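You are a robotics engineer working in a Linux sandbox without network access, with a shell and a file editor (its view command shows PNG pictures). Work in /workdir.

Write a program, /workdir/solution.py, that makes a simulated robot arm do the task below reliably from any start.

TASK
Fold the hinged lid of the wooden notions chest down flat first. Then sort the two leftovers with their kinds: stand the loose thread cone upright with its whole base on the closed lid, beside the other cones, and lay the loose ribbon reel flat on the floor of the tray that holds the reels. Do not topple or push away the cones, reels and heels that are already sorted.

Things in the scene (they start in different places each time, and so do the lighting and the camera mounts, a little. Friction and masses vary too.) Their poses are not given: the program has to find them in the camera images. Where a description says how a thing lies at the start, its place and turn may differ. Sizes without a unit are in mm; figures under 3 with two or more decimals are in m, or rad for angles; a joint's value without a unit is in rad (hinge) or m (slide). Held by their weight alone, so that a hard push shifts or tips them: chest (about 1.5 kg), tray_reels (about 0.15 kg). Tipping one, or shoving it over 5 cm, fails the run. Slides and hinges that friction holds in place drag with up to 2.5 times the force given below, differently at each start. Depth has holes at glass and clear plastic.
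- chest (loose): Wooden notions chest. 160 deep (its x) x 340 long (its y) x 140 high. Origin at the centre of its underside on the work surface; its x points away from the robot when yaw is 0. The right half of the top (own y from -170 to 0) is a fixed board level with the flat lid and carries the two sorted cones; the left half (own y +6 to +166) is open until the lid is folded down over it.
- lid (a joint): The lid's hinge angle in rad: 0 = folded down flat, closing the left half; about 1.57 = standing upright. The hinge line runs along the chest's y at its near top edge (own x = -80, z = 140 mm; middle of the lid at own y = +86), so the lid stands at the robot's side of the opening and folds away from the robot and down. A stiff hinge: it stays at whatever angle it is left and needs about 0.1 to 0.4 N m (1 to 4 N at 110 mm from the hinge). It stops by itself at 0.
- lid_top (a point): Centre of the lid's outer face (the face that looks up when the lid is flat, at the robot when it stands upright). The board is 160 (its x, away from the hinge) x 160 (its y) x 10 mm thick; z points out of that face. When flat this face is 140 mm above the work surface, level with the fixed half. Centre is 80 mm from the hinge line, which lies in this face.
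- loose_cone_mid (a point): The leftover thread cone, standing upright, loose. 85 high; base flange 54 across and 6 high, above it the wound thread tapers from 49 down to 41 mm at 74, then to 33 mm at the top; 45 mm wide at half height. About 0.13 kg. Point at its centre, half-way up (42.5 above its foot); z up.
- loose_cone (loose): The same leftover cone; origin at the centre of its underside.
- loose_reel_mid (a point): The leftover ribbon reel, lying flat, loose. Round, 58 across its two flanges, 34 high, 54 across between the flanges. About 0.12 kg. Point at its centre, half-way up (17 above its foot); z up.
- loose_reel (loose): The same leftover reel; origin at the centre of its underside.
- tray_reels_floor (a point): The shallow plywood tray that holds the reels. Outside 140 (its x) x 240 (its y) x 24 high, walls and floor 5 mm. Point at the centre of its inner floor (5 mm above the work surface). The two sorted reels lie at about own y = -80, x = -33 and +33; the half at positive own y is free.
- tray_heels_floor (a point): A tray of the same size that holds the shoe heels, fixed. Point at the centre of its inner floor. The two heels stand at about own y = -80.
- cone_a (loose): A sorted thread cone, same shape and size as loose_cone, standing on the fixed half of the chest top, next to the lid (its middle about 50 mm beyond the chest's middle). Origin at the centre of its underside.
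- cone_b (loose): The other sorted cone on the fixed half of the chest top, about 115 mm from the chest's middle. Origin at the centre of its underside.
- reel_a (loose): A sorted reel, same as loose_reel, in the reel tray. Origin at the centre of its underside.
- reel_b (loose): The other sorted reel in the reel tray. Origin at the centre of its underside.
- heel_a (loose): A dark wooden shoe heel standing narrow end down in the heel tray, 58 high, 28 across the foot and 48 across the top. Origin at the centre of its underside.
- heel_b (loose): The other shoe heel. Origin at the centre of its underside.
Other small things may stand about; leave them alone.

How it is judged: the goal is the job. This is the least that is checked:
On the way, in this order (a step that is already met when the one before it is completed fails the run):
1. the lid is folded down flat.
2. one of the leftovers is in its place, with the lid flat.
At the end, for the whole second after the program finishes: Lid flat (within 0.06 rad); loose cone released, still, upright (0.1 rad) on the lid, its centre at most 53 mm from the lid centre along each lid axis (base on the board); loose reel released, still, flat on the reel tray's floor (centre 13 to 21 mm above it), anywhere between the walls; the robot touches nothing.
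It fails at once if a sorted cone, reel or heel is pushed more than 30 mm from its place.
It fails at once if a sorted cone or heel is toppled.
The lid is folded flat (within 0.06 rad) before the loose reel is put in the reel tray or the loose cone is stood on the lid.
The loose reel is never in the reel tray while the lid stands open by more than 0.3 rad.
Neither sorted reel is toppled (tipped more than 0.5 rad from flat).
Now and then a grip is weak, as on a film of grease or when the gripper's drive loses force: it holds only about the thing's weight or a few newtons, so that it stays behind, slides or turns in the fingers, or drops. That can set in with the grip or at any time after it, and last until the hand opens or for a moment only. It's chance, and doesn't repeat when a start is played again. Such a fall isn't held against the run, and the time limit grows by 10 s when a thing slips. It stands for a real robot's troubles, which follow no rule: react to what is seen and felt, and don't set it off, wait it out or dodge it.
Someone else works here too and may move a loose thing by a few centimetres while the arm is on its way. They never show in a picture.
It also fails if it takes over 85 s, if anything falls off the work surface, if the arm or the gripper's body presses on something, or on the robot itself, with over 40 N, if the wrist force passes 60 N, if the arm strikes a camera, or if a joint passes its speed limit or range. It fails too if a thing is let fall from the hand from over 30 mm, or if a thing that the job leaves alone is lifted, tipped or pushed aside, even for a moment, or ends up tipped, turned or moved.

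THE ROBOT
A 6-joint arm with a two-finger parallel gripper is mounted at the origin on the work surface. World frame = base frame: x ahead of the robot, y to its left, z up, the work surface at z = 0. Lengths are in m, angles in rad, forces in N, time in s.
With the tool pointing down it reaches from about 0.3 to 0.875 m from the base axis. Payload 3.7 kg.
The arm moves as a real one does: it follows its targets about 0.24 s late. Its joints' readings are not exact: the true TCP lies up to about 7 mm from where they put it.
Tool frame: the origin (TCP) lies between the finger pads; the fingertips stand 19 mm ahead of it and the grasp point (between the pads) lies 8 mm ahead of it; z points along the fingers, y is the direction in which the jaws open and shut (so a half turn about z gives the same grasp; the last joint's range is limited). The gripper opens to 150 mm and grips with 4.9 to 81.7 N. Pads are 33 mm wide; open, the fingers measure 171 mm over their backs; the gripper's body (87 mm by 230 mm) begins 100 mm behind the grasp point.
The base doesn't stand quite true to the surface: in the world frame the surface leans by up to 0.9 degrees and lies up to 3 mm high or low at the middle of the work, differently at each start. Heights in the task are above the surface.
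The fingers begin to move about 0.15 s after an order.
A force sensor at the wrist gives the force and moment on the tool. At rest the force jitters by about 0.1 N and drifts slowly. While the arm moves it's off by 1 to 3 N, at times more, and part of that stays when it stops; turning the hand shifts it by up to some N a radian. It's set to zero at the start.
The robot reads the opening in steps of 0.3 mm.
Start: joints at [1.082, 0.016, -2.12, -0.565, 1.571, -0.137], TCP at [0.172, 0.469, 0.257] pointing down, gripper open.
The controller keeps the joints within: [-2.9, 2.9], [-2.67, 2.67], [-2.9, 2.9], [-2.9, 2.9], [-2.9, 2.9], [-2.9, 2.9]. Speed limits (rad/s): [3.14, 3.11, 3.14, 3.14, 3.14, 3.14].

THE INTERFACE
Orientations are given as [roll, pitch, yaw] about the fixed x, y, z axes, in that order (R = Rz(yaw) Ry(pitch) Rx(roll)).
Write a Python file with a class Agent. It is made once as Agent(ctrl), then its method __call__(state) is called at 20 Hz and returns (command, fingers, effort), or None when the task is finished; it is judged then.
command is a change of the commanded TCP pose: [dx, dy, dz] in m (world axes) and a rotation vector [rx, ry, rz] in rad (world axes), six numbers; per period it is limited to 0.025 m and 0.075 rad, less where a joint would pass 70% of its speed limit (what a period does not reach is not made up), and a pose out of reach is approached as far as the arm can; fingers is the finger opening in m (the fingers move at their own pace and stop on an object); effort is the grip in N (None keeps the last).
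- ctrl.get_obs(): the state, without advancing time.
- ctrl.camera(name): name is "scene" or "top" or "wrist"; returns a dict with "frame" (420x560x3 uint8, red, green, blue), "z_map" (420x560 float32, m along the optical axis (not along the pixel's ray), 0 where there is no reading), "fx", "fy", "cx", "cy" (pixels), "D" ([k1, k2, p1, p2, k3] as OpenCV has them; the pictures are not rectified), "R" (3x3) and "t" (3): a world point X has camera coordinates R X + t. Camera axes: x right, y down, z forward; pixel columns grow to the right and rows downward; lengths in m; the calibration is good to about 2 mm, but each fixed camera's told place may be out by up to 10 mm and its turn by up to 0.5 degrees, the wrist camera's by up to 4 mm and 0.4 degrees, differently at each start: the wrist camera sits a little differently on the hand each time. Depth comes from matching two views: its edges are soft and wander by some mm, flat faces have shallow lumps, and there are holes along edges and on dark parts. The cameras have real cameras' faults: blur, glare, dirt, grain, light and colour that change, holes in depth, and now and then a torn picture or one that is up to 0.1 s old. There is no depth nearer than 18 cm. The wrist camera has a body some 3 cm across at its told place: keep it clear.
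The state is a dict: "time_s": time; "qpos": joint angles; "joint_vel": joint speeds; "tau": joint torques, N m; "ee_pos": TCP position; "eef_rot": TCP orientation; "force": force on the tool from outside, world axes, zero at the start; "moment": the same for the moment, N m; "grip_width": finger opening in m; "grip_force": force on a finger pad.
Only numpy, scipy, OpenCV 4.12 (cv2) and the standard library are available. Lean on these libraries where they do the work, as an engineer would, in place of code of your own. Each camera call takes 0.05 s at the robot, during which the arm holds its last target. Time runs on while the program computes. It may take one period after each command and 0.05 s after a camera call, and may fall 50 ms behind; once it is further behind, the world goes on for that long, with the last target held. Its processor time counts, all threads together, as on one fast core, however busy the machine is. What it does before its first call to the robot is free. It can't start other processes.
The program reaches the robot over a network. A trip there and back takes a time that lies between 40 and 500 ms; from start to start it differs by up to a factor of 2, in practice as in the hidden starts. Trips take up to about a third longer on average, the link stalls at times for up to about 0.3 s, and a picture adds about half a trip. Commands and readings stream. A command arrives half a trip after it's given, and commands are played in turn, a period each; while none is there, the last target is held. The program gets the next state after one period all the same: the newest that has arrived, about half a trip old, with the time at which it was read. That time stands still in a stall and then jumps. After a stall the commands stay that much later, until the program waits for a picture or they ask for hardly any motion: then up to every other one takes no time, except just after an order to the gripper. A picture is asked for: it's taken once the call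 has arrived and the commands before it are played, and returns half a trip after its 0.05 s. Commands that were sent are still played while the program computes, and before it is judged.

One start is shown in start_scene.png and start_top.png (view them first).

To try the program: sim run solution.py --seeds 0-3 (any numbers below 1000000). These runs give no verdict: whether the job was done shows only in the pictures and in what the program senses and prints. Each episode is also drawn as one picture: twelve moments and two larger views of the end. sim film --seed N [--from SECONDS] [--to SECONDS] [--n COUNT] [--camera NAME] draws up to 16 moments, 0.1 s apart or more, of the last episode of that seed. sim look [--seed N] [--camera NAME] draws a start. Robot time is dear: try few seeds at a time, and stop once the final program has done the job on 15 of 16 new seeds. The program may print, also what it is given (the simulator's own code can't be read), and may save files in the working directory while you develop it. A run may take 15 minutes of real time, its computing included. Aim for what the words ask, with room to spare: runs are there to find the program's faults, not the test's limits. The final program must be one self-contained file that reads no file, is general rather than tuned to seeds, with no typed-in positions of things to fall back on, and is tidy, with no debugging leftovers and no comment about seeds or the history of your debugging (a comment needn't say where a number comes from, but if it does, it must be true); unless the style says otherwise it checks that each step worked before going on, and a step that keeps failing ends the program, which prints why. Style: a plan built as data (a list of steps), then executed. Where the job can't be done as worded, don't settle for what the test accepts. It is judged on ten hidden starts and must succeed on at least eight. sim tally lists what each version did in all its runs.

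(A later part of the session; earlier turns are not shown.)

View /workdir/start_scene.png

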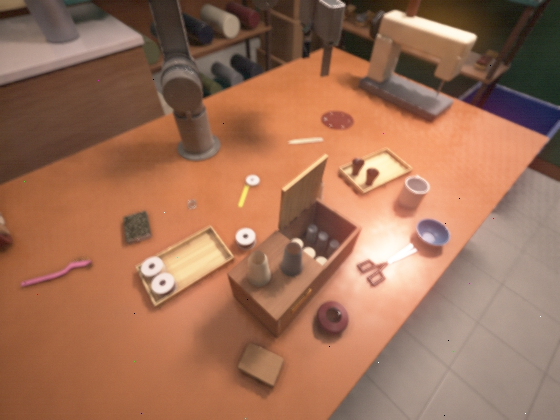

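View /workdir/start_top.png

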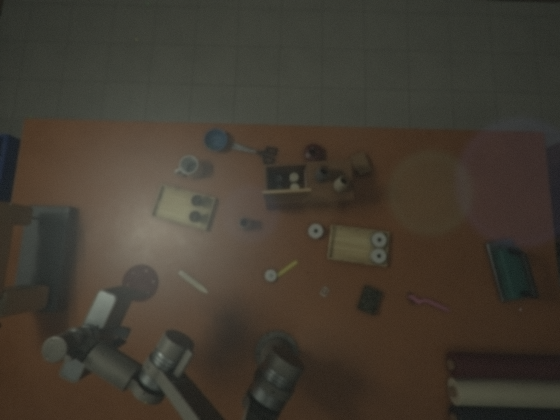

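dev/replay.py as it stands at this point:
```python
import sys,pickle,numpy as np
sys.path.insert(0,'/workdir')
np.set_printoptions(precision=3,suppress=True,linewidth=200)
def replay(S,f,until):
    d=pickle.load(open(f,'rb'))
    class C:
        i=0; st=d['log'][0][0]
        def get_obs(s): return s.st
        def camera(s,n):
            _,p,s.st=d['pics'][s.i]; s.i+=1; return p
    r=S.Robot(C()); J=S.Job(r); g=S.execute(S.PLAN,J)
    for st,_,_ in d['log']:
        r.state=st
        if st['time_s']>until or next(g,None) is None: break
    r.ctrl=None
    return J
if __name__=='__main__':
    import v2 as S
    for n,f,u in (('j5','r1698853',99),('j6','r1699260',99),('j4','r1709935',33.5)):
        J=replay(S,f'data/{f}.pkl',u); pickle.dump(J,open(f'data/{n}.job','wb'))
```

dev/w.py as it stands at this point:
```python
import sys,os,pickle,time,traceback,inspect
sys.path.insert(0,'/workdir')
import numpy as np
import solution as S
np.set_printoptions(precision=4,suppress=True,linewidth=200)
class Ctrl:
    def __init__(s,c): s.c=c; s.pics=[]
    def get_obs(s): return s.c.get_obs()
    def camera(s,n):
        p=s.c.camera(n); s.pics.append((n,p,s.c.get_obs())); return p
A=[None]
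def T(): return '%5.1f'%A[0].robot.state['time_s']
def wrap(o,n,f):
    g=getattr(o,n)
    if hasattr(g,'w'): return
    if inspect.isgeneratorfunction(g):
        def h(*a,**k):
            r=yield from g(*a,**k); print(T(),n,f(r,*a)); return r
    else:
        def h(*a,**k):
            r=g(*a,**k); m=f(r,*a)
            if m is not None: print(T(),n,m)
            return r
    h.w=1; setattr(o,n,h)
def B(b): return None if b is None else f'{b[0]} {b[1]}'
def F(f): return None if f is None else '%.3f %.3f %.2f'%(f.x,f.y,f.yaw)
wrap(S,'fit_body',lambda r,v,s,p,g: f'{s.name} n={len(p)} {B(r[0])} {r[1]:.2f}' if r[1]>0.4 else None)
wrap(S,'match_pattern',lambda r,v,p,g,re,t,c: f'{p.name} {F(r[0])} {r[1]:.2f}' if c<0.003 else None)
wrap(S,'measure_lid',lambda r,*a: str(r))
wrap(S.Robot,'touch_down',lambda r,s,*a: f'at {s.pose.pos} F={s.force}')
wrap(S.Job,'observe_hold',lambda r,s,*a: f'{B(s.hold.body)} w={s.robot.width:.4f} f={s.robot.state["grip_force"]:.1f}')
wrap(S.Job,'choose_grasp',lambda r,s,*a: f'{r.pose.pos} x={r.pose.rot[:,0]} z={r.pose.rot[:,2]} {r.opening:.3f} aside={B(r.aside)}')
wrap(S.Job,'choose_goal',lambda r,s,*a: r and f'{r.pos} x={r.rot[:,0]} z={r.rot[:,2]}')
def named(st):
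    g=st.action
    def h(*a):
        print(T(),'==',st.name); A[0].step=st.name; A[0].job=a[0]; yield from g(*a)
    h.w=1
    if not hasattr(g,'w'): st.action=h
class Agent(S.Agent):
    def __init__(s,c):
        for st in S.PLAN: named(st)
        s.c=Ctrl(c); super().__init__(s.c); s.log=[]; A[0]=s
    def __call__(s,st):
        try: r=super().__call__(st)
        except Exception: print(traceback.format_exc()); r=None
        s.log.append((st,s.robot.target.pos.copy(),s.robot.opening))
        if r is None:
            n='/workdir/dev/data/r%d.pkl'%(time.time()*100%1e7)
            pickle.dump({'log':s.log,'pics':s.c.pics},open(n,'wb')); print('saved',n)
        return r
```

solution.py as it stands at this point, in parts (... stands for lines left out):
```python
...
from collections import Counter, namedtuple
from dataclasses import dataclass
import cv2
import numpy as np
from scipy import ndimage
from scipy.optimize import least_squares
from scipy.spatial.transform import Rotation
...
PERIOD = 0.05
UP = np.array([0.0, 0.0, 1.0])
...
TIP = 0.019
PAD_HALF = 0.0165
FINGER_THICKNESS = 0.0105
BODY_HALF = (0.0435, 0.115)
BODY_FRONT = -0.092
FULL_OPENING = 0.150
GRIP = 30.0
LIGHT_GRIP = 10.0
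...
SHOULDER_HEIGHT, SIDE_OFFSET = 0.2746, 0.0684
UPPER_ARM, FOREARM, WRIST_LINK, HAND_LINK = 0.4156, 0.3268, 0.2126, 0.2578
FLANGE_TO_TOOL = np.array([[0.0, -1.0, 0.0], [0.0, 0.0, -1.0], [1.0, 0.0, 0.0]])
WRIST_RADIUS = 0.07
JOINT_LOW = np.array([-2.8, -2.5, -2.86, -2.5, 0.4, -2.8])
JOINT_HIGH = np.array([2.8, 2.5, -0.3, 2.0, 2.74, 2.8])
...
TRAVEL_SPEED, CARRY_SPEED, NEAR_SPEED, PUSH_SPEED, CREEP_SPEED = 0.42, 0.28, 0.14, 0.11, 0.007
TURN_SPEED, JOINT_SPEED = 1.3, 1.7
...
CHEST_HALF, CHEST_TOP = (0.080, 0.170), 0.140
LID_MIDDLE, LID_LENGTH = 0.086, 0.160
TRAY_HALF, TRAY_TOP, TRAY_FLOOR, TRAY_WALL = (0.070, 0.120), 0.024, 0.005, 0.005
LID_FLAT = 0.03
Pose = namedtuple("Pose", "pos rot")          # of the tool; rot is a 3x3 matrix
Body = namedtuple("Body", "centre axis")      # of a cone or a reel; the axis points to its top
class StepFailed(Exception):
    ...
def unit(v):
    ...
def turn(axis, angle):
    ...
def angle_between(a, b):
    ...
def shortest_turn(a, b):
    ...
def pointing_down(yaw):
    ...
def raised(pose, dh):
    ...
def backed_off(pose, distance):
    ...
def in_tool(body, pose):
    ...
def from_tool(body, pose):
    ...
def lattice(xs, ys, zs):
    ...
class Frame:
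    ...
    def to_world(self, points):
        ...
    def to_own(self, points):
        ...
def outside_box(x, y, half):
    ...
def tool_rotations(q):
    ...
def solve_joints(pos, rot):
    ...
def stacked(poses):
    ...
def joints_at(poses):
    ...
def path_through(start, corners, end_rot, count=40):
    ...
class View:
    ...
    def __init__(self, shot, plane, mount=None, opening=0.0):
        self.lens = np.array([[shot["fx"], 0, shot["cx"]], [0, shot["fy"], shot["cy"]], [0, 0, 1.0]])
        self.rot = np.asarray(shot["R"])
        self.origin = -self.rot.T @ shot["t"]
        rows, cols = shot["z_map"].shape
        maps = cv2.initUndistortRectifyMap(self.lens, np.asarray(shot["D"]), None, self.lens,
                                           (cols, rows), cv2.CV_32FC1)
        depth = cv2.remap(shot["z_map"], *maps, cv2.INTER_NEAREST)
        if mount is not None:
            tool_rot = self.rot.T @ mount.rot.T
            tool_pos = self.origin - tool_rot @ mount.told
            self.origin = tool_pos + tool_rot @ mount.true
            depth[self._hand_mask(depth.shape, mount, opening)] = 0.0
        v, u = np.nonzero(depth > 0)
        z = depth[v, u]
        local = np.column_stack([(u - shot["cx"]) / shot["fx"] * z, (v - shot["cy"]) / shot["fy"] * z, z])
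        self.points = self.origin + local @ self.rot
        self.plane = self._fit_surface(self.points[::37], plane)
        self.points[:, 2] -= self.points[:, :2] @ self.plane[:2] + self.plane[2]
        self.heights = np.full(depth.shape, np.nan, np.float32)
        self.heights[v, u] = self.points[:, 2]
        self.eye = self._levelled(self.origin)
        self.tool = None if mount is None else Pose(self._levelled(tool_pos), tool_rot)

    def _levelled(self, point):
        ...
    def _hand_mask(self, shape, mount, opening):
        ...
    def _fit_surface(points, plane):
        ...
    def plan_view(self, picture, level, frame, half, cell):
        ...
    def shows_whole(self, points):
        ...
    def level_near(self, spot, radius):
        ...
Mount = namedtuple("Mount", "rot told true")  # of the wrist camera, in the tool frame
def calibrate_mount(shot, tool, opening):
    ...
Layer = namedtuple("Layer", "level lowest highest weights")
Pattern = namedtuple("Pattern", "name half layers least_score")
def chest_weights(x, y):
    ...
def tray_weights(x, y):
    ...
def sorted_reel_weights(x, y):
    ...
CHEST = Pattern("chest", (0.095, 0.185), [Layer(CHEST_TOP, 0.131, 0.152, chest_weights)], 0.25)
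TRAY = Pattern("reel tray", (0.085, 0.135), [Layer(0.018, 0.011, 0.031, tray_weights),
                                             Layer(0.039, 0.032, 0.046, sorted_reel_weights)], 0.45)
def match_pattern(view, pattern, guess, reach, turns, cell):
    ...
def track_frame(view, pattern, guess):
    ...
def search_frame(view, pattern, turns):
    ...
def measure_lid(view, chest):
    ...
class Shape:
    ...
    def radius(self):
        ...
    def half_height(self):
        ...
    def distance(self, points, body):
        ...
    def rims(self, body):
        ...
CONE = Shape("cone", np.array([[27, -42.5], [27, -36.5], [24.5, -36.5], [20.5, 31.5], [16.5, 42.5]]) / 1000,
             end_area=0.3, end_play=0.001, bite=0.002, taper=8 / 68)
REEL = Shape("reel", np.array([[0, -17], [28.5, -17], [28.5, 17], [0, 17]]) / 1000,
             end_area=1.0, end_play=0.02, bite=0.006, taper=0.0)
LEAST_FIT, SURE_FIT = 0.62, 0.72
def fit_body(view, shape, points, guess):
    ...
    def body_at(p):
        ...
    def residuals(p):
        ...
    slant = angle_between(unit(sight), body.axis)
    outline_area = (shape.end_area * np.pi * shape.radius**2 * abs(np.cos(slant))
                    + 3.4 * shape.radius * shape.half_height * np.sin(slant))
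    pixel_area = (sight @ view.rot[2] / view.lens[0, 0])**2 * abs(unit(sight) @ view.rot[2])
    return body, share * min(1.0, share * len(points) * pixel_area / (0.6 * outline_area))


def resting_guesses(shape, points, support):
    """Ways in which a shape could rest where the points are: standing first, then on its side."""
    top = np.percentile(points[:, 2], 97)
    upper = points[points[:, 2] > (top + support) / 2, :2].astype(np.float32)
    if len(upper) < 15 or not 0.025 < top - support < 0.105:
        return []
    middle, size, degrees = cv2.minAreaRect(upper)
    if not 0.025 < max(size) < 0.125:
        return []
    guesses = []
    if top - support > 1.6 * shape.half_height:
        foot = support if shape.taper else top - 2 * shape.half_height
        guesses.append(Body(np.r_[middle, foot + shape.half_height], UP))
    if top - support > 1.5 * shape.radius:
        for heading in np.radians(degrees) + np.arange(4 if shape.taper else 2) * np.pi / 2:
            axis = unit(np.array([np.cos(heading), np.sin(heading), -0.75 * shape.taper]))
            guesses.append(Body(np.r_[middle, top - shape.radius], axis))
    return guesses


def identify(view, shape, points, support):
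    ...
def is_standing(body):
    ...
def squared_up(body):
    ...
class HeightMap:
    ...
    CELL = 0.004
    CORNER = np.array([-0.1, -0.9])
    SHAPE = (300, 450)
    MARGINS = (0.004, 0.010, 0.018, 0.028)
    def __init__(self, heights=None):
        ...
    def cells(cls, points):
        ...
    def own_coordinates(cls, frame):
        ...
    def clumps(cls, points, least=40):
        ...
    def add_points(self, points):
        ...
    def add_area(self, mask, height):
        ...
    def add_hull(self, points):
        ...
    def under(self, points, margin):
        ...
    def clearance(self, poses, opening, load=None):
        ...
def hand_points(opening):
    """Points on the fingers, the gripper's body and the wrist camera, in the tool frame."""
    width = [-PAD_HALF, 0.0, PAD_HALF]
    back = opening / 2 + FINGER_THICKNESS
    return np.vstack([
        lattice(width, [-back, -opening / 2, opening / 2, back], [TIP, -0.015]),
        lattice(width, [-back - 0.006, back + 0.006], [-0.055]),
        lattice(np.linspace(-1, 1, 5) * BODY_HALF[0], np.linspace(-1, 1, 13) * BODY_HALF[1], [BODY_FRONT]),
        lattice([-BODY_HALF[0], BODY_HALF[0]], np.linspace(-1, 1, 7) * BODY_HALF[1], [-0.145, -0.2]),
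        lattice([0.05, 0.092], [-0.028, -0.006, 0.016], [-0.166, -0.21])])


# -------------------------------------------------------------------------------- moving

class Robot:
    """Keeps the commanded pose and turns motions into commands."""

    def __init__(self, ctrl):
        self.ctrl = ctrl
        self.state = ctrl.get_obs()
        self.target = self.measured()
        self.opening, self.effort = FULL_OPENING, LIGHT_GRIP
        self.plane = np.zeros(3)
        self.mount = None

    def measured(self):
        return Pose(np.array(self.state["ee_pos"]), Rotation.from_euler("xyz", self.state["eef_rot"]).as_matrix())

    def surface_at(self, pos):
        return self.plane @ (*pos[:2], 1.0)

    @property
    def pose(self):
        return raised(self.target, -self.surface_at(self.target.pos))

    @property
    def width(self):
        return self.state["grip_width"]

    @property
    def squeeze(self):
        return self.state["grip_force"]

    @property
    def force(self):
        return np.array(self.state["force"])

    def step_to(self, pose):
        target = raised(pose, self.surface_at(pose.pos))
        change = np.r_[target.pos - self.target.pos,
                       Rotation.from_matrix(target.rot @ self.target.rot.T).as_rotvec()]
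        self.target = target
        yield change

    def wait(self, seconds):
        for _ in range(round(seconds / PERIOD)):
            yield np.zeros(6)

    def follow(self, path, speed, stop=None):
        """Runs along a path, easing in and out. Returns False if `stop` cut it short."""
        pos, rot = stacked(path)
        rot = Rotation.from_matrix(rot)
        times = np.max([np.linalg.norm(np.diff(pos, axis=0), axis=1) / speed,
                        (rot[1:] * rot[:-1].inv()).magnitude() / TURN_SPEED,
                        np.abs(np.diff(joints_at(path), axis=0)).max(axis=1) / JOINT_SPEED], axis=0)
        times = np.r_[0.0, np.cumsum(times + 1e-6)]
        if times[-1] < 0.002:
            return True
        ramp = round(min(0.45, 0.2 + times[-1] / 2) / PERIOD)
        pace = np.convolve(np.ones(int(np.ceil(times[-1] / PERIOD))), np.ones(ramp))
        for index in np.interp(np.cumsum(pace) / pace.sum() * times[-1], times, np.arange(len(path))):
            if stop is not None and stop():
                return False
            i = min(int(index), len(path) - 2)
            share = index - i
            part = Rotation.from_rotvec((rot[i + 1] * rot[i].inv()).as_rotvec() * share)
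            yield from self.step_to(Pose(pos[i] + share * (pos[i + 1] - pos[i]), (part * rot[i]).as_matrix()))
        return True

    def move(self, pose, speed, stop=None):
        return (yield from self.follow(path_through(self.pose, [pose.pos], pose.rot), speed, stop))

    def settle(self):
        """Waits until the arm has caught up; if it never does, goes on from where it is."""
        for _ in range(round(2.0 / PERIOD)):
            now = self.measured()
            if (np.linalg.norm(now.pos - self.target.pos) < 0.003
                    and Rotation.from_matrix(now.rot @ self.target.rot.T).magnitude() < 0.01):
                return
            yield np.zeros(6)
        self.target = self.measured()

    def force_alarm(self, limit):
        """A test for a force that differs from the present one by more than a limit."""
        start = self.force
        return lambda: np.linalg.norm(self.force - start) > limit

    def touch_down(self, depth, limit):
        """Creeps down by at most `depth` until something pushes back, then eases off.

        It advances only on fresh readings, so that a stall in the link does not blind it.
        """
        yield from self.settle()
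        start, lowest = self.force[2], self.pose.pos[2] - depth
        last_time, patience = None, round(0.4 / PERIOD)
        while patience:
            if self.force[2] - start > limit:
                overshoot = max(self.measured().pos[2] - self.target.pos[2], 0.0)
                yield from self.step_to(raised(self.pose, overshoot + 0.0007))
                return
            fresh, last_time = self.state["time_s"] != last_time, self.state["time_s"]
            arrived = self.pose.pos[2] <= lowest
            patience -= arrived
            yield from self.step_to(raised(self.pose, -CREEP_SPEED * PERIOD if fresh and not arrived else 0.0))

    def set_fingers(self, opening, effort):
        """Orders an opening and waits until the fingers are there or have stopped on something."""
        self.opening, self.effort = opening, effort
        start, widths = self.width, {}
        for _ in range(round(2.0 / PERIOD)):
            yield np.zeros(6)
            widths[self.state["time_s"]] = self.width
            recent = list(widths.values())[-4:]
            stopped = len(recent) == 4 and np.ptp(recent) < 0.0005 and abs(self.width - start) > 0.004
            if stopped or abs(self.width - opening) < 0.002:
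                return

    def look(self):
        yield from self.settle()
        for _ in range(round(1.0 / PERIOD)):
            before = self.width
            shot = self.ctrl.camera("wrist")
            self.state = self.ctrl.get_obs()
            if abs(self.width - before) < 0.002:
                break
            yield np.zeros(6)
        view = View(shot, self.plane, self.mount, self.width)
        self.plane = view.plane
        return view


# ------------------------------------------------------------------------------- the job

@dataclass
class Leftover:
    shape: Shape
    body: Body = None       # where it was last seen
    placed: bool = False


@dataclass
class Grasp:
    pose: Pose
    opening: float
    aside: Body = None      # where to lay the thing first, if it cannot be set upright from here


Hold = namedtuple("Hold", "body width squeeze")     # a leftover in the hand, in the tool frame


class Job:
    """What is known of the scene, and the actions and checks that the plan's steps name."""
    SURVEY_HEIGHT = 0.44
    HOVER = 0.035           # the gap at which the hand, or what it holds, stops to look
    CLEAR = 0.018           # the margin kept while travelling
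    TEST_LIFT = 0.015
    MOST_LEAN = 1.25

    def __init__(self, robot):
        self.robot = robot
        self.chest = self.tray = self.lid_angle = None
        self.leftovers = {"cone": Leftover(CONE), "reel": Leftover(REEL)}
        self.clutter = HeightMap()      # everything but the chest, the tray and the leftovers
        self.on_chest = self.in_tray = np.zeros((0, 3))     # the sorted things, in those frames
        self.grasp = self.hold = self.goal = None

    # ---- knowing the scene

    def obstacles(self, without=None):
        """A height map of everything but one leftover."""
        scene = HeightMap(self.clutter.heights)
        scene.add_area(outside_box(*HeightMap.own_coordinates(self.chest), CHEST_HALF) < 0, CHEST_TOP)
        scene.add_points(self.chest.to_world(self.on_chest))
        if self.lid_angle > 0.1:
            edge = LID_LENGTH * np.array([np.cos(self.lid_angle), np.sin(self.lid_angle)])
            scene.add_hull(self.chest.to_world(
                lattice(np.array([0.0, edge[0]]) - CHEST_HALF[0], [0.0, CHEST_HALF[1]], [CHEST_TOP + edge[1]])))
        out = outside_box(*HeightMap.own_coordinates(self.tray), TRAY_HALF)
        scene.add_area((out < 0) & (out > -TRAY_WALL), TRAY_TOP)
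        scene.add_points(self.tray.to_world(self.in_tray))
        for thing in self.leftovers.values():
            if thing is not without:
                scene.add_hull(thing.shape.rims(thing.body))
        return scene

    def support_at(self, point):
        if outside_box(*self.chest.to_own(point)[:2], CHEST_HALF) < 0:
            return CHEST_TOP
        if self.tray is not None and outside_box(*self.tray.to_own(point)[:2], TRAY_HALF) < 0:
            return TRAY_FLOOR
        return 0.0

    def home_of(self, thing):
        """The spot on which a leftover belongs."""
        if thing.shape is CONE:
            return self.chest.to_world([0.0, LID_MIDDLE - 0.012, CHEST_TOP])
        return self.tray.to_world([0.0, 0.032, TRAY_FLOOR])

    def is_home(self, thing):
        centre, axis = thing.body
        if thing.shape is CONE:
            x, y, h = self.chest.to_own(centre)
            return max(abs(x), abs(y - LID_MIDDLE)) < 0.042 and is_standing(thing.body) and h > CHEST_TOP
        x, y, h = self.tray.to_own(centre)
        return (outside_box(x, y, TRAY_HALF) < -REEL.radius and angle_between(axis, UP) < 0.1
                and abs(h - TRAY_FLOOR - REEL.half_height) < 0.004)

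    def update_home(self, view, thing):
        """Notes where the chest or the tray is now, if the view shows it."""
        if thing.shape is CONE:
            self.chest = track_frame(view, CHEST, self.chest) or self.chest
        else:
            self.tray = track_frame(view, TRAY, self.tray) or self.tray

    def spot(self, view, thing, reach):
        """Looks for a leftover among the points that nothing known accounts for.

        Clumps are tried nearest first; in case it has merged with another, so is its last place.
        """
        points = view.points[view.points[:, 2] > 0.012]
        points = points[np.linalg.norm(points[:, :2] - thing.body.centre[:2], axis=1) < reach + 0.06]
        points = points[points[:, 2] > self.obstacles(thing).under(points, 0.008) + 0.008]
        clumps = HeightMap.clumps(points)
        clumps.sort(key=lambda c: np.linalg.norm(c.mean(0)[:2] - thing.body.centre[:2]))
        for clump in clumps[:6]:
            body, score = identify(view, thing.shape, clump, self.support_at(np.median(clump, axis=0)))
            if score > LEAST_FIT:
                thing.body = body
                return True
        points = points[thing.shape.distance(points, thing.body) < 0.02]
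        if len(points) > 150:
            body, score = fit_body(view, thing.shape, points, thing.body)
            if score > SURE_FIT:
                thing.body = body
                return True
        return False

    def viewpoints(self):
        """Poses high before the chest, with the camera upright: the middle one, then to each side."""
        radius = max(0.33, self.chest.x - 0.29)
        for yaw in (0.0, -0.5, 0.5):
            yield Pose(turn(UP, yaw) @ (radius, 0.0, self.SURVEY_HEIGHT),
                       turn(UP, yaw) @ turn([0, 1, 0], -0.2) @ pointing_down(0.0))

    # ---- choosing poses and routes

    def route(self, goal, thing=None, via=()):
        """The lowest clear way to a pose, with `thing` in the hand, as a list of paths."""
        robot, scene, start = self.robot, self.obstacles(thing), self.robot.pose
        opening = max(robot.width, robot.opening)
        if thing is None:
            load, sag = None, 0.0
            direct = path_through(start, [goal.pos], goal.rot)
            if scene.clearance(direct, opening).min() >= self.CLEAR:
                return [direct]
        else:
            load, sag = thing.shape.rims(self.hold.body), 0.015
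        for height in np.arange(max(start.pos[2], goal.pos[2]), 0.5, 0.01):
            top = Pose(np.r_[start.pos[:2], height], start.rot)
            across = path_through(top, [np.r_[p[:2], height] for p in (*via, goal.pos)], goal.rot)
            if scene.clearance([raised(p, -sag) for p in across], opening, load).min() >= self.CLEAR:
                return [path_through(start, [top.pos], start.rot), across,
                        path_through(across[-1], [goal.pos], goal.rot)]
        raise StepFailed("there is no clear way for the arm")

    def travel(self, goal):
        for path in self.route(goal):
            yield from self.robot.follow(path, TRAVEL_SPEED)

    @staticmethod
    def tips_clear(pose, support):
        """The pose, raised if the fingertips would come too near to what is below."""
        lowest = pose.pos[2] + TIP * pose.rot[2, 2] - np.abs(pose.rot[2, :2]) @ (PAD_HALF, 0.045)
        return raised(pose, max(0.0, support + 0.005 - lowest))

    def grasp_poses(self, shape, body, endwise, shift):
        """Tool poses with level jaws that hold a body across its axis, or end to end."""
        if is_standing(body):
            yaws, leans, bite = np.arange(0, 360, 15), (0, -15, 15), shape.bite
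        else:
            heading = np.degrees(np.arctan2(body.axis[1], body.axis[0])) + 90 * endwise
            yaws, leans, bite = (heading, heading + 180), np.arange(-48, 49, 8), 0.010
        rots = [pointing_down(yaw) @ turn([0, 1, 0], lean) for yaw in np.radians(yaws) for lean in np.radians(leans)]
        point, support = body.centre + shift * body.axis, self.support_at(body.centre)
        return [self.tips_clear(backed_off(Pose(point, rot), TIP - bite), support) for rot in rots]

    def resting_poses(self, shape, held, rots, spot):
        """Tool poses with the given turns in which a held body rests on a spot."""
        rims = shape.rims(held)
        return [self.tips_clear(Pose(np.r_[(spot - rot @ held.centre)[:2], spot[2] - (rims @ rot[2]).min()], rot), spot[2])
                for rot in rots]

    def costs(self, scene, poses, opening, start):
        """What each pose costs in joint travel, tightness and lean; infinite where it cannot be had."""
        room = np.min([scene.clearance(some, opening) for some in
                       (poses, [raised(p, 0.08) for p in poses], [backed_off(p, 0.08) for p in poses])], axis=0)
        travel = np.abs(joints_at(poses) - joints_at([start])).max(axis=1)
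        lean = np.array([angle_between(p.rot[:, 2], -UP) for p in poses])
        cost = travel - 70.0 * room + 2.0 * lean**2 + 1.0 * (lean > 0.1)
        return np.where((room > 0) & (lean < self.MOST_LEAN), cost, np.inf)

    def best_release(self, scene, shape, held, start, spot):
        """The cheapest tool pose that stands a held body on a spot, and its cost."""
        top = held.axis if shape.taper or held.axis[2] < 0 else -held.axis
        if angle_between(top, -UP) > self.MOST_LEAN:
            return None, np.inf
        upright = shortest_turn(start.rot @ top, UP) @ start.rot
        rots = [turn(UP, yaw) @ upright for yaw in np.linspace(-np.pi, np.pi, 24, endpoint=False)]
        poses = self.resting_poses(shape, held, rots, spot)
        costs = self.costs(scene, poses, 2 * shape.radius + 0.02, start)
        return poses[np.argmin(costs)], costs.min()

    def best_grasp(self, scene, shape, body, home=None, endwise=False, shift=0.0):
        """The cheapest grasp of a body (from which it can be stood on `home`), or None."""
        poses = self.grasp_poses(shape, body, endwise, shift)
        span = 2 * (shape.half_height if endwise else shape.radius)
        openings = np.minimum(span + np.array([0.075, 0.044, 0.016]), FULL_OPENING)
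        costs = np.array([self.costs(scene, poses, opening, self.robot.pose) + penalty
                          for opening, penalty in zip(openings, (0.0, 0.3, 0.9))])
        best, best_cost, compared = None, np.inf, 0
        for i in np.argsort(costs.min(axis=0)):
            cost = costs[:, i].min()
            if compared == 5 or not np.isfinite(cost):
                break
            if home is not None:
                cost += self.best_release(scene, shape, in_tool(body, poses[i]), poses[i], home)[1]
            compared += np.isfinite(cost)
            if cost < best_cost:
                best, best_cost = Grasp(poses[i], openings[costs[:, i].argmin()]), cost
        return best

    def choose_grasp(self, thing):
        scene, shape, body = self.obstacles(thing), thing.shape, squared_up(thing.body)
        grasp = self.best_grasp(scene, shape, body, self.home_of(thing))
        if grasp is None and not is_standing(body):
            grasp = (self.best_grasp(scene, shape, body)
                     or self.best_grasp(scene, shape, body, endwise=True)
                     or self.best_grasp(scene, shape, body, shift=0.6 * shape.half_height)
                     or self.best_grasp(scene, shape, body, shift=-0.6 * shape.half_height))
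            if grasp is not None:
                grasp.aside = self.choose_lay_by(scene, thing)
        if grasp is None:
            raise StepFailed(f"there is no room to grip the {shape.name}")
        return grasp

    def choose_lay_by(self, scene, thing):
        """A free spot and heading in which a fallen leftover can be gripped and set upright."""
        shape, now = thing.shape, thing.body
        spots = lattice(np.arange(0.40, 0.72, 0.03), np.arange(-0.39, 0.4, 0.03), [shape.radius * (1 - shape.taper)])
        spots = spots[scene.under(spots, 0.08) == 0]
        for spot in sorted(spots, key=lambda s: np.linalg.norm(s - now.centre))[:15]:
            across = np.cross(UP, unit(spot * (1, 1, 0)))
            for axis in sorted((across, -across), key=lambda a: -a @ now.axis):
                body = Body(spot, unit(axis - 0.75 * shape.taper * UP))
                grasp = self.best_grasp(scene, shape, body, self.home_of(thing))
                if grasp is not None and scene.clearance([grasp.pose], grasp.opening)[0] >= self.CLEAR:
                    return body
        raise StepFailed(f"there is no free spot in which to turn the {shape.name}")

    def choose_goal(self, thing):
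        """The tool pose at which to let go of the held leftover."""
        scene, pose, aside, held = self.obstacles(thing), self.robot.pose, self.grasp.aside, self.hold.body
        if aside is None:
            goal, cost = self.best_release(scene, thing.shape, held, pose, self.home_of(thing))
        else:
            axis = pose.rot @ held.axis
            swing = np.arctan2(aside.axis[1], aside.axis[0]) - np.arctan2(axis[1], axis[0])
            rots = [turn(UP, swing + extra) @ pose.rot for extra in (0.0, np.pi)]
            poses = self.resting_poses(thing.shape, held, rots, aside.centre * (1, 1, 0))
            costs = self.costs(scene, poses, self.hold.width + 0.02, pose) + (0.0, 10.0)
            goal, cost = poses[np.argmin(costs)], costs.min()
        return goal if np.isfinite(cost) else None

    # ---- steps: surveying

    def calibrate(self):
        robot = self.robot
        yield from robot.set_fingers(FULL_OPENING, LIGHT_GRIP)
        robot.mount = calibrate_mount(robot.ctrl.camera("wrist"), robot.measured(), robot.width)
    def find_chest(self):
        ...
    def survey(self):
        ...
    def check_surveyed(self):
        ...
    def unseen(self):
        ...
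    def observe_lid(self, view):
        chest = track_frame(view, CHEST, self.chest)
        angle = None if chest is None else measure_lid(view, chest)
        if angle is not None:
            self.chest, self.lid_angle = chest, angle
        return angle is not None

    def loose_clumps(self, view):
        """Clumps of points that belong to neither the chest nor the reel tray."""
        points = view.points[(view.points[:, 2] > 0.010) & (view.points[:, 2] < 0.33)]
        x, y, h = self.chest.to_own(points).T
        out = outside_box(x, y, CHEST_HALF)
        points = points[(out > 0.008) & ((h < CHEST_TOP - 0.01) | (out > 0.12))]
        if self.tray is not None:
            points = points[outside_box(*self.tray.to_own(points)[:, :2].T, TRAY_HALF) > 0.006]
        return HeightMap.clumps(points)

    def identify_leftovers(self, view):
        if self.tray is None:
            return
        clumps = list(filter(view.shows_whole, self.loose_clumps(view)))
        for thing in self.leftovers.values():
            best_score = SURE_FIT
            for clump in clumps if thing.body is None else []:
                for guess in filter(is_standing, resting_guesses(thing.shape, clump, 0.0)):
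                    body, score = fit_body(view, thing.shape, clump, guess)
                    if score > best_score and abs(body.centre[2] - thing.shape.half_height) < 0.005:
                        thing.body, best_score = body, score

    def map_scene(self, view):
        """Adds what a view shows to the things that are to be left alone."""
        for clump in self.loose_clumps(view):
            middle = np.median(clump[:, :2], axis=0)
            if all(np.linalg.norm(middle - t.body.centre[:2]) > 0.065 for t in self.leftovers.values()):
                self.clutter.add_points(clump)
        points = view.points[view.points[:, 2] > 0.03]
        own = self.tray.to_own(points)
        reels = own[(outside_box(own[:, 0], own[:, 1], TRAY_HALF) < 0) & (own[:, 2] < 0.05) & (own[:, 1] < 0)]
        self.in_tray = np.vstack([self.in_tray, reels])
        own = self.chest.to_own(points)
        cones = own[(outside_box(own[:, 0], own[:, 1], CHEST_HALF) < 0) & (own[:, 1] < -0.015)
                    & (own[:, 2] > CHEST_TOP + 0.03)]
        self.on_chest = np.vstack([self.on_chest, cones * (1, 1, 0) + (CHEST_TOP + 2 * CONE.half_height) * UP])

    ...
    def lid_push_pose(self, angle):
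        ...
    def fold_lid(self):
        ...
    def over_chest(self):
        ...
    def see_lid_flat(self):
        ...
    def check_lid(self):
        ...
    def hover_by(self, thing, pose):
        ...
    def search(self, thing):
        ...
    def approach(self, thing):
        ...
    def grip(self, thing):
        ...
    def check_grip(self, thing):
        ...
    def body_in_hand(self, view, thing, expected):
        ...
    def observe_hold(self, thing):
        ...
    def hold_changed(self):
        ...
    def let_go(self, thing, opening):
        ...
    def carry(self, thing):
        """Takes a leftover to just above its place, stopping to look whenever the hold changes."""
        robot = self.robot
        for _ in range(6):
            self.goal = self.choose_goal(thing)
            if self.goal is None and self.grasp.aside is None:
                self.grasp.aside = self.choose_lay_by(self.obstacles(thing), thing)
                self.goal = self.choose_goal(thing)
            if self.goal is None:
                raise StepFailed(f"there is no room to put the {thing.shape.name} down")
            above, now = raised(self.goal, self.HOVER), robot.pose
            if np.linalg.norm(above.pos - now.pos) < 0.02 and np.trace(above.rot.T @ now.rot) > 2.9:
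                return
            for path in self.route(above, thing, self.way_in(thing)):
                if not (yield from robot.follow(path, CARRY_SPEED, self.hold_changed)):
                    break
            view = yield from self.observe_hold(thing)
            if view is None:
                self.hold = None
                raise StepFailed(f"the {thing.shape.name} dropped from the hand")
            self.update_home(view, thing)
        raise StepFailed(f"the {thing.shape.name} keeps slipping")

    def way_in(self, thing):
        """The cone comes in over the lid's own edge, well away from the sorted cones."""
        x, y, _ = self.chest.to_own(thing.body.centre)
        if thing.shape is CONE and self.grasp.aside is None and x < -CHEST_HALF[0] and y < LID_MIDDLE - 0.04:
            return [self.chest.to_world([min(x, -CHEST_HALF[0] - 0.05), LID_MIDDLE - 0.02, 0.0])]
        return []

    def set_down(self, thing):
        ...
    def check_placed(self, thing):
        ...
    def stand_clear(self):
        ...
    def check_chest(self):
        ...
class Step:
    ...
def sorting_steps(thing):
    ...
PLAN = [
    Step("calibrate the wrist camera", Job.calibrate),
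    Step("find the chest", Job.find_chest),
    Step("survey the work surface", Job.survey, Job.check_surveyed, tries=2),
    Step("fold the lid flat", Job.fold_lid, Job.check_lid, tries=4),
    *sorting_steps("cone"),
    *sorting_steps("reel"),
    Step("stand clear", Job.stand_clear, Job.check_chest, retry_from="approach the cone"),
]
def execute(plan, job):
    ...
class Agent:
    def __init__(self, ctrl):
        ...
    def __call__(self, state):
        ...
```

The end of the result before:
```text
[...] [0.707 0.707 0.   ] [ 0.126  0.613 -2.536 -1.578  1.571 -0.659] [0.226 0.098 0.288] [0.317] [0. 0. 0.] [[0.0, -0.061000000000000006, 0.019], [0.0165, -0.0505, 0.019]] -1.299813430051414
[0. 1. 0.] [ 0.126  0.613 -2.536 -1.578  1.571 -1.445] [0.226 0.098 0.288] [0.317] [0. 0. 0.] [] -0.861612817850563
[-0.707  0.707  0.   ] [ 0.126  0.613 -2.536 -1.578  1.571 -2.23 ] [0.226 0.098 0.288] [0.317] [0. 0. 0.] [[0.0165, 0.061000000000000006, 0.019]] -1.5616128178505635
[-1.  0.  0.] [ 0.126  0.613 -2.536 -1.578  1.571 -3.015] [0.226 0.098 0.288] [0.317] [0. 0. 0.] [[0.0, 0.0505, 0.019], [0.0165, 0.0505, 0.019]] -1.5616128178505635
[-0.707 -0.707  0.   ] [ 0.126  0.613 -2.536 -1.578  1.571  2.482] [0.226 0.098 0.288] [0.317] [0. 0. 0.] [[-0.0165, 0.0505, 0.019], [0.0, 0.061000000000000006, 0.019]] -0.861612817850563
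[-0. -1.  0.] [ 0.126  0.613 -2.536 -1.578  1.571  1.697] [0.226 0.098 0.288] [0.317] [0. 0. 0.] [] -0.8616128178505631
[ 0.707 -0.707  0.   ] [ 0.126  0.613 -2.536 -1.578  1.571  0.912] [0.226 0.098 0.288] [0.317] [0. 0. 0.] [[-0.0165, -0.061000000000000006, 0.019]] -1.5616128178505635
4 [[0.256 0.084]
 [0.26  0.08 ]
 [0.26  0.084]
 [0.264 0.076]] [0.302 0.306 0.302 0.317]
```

```bash
cd /workdir; python3 - <<'E'
s=open('solution.py').read()
def rep(a,b):
    global s
    assert s.count(a)==1,a
    s=s.replace(a,b)
def between(a,b,new):
    global s
    i=s.index(a);j=s.index(b,i)
    s=s[:i]+new+s[j:]
rep('''        self.eye = self._levelled(self.origin)
''','''        # Soft edges leave points floating between surfaces; the firm points are the others.
        square = np.ones((3, 3), np.uint8)
        spread = cv2.dilate(depth, square) - cv2.erode(np.where(depth > 0, depth, 9.0).astype(np.float32), square)
        self.firm = self.points[(spread[v, u] < 0.02) & (z > 0.25)]
        self.eye = self._levelled(self.origin)
''')
rep('''    def loose_clumps(self, view):
        """Clumps of points that belong to neither the chest nor the reel tray."""
        points = view.points[(view.points[:, 2] > 0.010) & (view.points[:, 2] < 0.33)]
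''','''    def loose_clumps(self, points):
        """Clumps of the points that belong to neither the chest nor the reel tray."""
        points = points[points[:, 2] > 0.010]
''')
rep('''        if self.tray is not None:
            points = points[outside_box(*self.tray.to_own(points)[:, :2].T, TRAY_HALF) > 0.006]
        return HeightMap.clumps(points)
''','''        return HeightMap.clumps(points[outside_box(*self.tray.to_own(points)[:, :2].T, TRAY_HALF) > 0.006])
''')
rep("self.loose_clumps(view)))","self.loose_clumps(view.points)))")
rep("for clump in self.loose_clumps(view):","for clump in self.loose_clumps(view.firm):")
rep("points = view.points[view.points[:, 2] > 0.03]","points = view.firm[view.firm[:, 2] > 0.03]")
rep("    aside: Body = None      # where to lay the thing first, if it cannot be set upright from here","    aside: bool = False     # it cannot be set upright from this grasp, only laid down elsewhere")
between("    def choose_grasp","    # ---- steps: surveying",'''    def lay_by(self, scene, thing, held, start):
        """A tool pose that lays a fallen leftover where it can be gripped and set upright, or None."""
        shape, now = thing.shape, from_tool(held, start)
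        spots = lattice(np.arange(0.40, 0.73, 0.04), np.arange(-0.4, 0.41, 0.04), [0.0])
        spots = spots[scene.under(spots, 0.08) == 0]
        bodies, poses = [], []
        for spot in sorted(spots, key=lambda s: np.linalg.norm(s - now.centre))[:20]:
            headings = np.arctan2(spot[1], spot[0]) + np.radians([90, -90, 65, -65, 115, -115])
            rots = [turn(UP, h - np.arctan2(now.axis[1], now.axis[0])) @ start.rot for h in headings]
            poses += self.resting_poses(shape, held, rots, spot)
            bodies += [lying(shape, spot, h, shape.radius * (1 - shape.taper)) for h in headings]
        if not poses:
            return None
        costs = self.costs(scene, poses, FULL_OPENING * 0.75, start)
        costs += [8.0 * np.linalg.norm((b.centre - now.centre)[:2]) for b in bodies]
        for i in np.argsort(costs)[:min(40, np.isfinite(costs).sum())]:
            grasp = self.best_grasp(scene, shape, bodies[i], self.home_of(thing))
            if grasp is not None and scene.clearance([grasp.pose], grasp.opening)[0] > self.CLEAR:
                return poses[i]
        return None

    def choose_grasp(self, thing):
        scene, shape, body = self.obstacles(thing), thing.shape, squared_up(thing.body)
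        grasp = self.best_grasp(scene, shape, body, self.home_of(thing))
        if grasp is not None:
            return grasp
        shift = 0.6 * shape.half_height
        for way in [] if is_standing(body) else [(False, 0.0), (True, 0.0), (False, shift), (False, -shift)]:
            grasp = self.best_grasp(scene, shape, body, None, *way)
            if grasp is not None and self.lay_by(scene, thing, in_tool(body, grasp.pose), grasp.pose):
                return Grasp(grasp.pose, grasp.opening, aside=True)
        raise StepFailed(f"there is no room to grip the {shape.name}")

    def choose_goal(self, thing):
        """The tool pose at which to let go of the held leftover."""
        scene, pose, held = self.obstacles(thing), self.robot.pose, self.hold.body
        if not self.grasp.aside:
            goal, cost = self.best_release(scene, thing.shape, held, pose, self.home_of(thing))
            if np.isfinite(cost):
                return goal
            self.grasp.aside = True
        goal = self.lay_by(scene, thing, held, pose)
        if goal is None:
            raise StepFailed(f"there is no room to put the {thing.shape.name} down")
        return goal

''')
between("            if self.goal is None and","            above, now","")
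rep("self.grasp.aside is None and x","not self.grasp.aside and x")
rep('''            axis = unit(np.array([np.cos(heading), np.sin(heading), -0.75 * shape.taper]))
            guesses.append(Body(np.r_[middle, top - shape.radius], axis))
''','''            guesses.append(lying(shape, middle, heading, top - shape.radius))
''')
rep('''def resting_guesses''','''def lying(shape, spot, heading, height):
    """A body on its side; a tapered one dips toward its top."""
    axis = unit(np.array([np.cos(heading), np.sin(heading), -0.75 * shape.taper]))
    return Body(np.r_[spot[:2], height], axis)


def resting_guesses''')
open('solution.py','w').write(s)
for f in('dev/w.py','dev/drop.py','dev/dropr.py'):
    w=open(f).read().replace("aside={B(r.aside)}","aside={r.aside}");open(f,'w').write(w)
E
cd dev; cat > off.py <<'E'
from replay import *
import solution as S,time,glob,cv2
def build(f):
    d=pickle.load(open(f,'rb'));p=d['pics']
    class C:
        def get_obs(s): return p[0][2]
    r=S.Robot(C());r.ctrl=None;J=S.Job(r)
    r.mount=S.calibrate_mount(p[0][1],r.measured(),0.1499)
    J.chest=S.search_frame(S.View(p[1][1],np.zeros(3)),S.CHEST,np.linspace(-.9,.9,19))
    v=S.View(p[2][1],r.plane,r.mount,0.0006);J.observe_lid(v)
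    J.tray=S.search_frame(v,S.TRAY,np.linspace(-np.pi,np.pi,64,endpoint=False));J.identify_leftovers(v);assert not J.unseen();J.map_scene(v)
    v=S.View(p[4][1],v.plane,r.mount,0.0006);J.observe_lid(v);J.map_scene(v)
    return J
def plan(J,t,log=None):
    r=J.robot;r.state=dict(r.state,grip_width=0.0)
    g=J.grasp=J.choose_grasp(t);r.opening=g.opening
    h=J.hover_by(t,g.pose);a=J.route(h)
    r.target=S.raised(g.pose,.015);r.opening=0;r.state['grip_width']=0.055
    J.hold=S.Hold(S.in_tool(S.squared_up(t.body),g.pose),0.05,30)
    goal=J.choose_goal(t);b=J.route(S.raised(goal,J.HOVER),t,J.way_in(t))
    old=t.body;t.body=S.from_tool(J.hold.body,goal);r.target=J.hover_by(t,goal)
    sc=J.obstacles(t)
    return f"{t.shape.name} own={J.chest.to_own(old.centre)[:2]} lean={S.angle_between(g.pose.rot[:,2],-S.UP):.2f} open={g.opening:.3f} room={sc.clearance([g.pose],g.opening)[0]},{sc.clearance([goal],.08)[0]} carry={b[1][0].pos[2]:.3f}",g
if __name__=='__main__':
    Js=[];ims=[]
    for f in sorted(glob.glob('data/r*.pkl')):
        J=build(f)
        if any(abs(J.chest.x-K.chest.x)+abs(J.chest.y-K.chest.y)<0.006 for K in Js): continue
        Js.append(pickle.loads(pickle.dumps(J)))
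        ims.append(cv2.resize(cv2.applyColorMap(np.uint8(np.clip(J.obstacles().heights/0.25,0,1)*255),cv2.COLORMAP_TURBO)[70:260,60:390][::-1,::-1],None,fx=1.6,fy=1.6,interpolation=0))
        J.robot.target=J.over_chest()
        print(f,J.clutter.heights.max(),[plan(J,t)[0] for t in J.leftovers.values()])
    pickle.dump(Js,open('data/all.job','wb'))
    while len(ims)%3: ims.append(0*ims[0])
    cv2.imwrite('../pics/b.png',np.vstack([np.hstack(ims[i:i+3]) for i in range(0,len(ims),3)]))
E
python3 off.py
```

View /workdir/pics/b.png

```text
data/r1633734.pkl 0.08675254 ['cone own=[-0.15   0.037] lean=0.00 open=0.129 room=0.01,0.028 carry=0.235', 'reel own=[-0.213 -0.136] lean=0.00 open=0.101 room=0.028,0.028 carry=0.100']
data/r1647340.pkl 0.08582901 ['cone own=[-0.113 -0.278] lean=0.00 open=0.129 room=0.028,0.028 carry=0.235', 'reel own=[-0.167 -0.047] lean=0.00 open=0.132 room=0.028,0.018 carry=0.080']
data/r1659696.pkl 0.086511604 ['cone own=[-0.154  0.096] lean=0.00 open=0.129 room=0.018,0.028 carry=0.235', 'reel own=[-0.239  0.148] lean=0.00 open=0.132 room=0.028,0.028 carry=0.080']
data/r1659960.pkl 0.08542479 ['cone own=[-0.187  0.12 ] lean=0.00 open=0.129 room=0.018,0.028 carry=0.235', 'reel own=[-0.167  0.017] lean=0.00 open=0.073 room=0.028,0.028 carry=0.080']
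data/r1661138.pkl 0.086166106 ['cone own=[-0.158 -0.109] lean=0.00 open=0.129 room=0.028,0.028 carry=0.235', 'reel own=[-0.185  0.149] lean=0.00 open=0.101 room=0.028,0.028 carry=0.080']
data/r1663563.pkl 0.086211585 ['cone own=[-0.078  0.238] lean=0.00 open=0.129 room=0.018,0.028 carry=0.235', 'reel own=[-0.161  0.007] lean=0.00 open=0.132 room=0.028,0.028 carry=0.100']
data/r1668962.pkl 0.09080074 ['cone own=[-0.229 -0.021] lean=0.00 open=0.129 room=0.028,0.028 carry=0.235', 'reel own=[-0.21  -0.217] lean=0.00 open=0.132 room=0.028,0.018 carry=0.100']
data/r1671536.pkl 0.085913345 ['cone own=[-0.168  0.075] lean=0.00 open=0.129 room=0.028,0.028 carry=0.235', 'reel own=[-0.248 -0.018] lean=0.00 open=0.132 room=0.028,0.028 carry=0.100']
data/r1757100.pkl 0.08626263 ['cone own=[-0.168  0.114] lean=0.00 open=0.129 room=0.028,0.028 carry=0.235', 'reel own=[-0.144 -0.04 ] lean=0.00 open=0.132 room=0.004,0.028 carry=0.090']
data/r1757142.pkl 0.086123936 ['cone own=[-0.147  0.091] lean=0.00 open=0.129 room=0.018,0.028 carry=0.235', 'reel own=[-0.156 -0.08 ] lean=0.00 open=0.132 room=0.018,0.028 carry=0.100']
```

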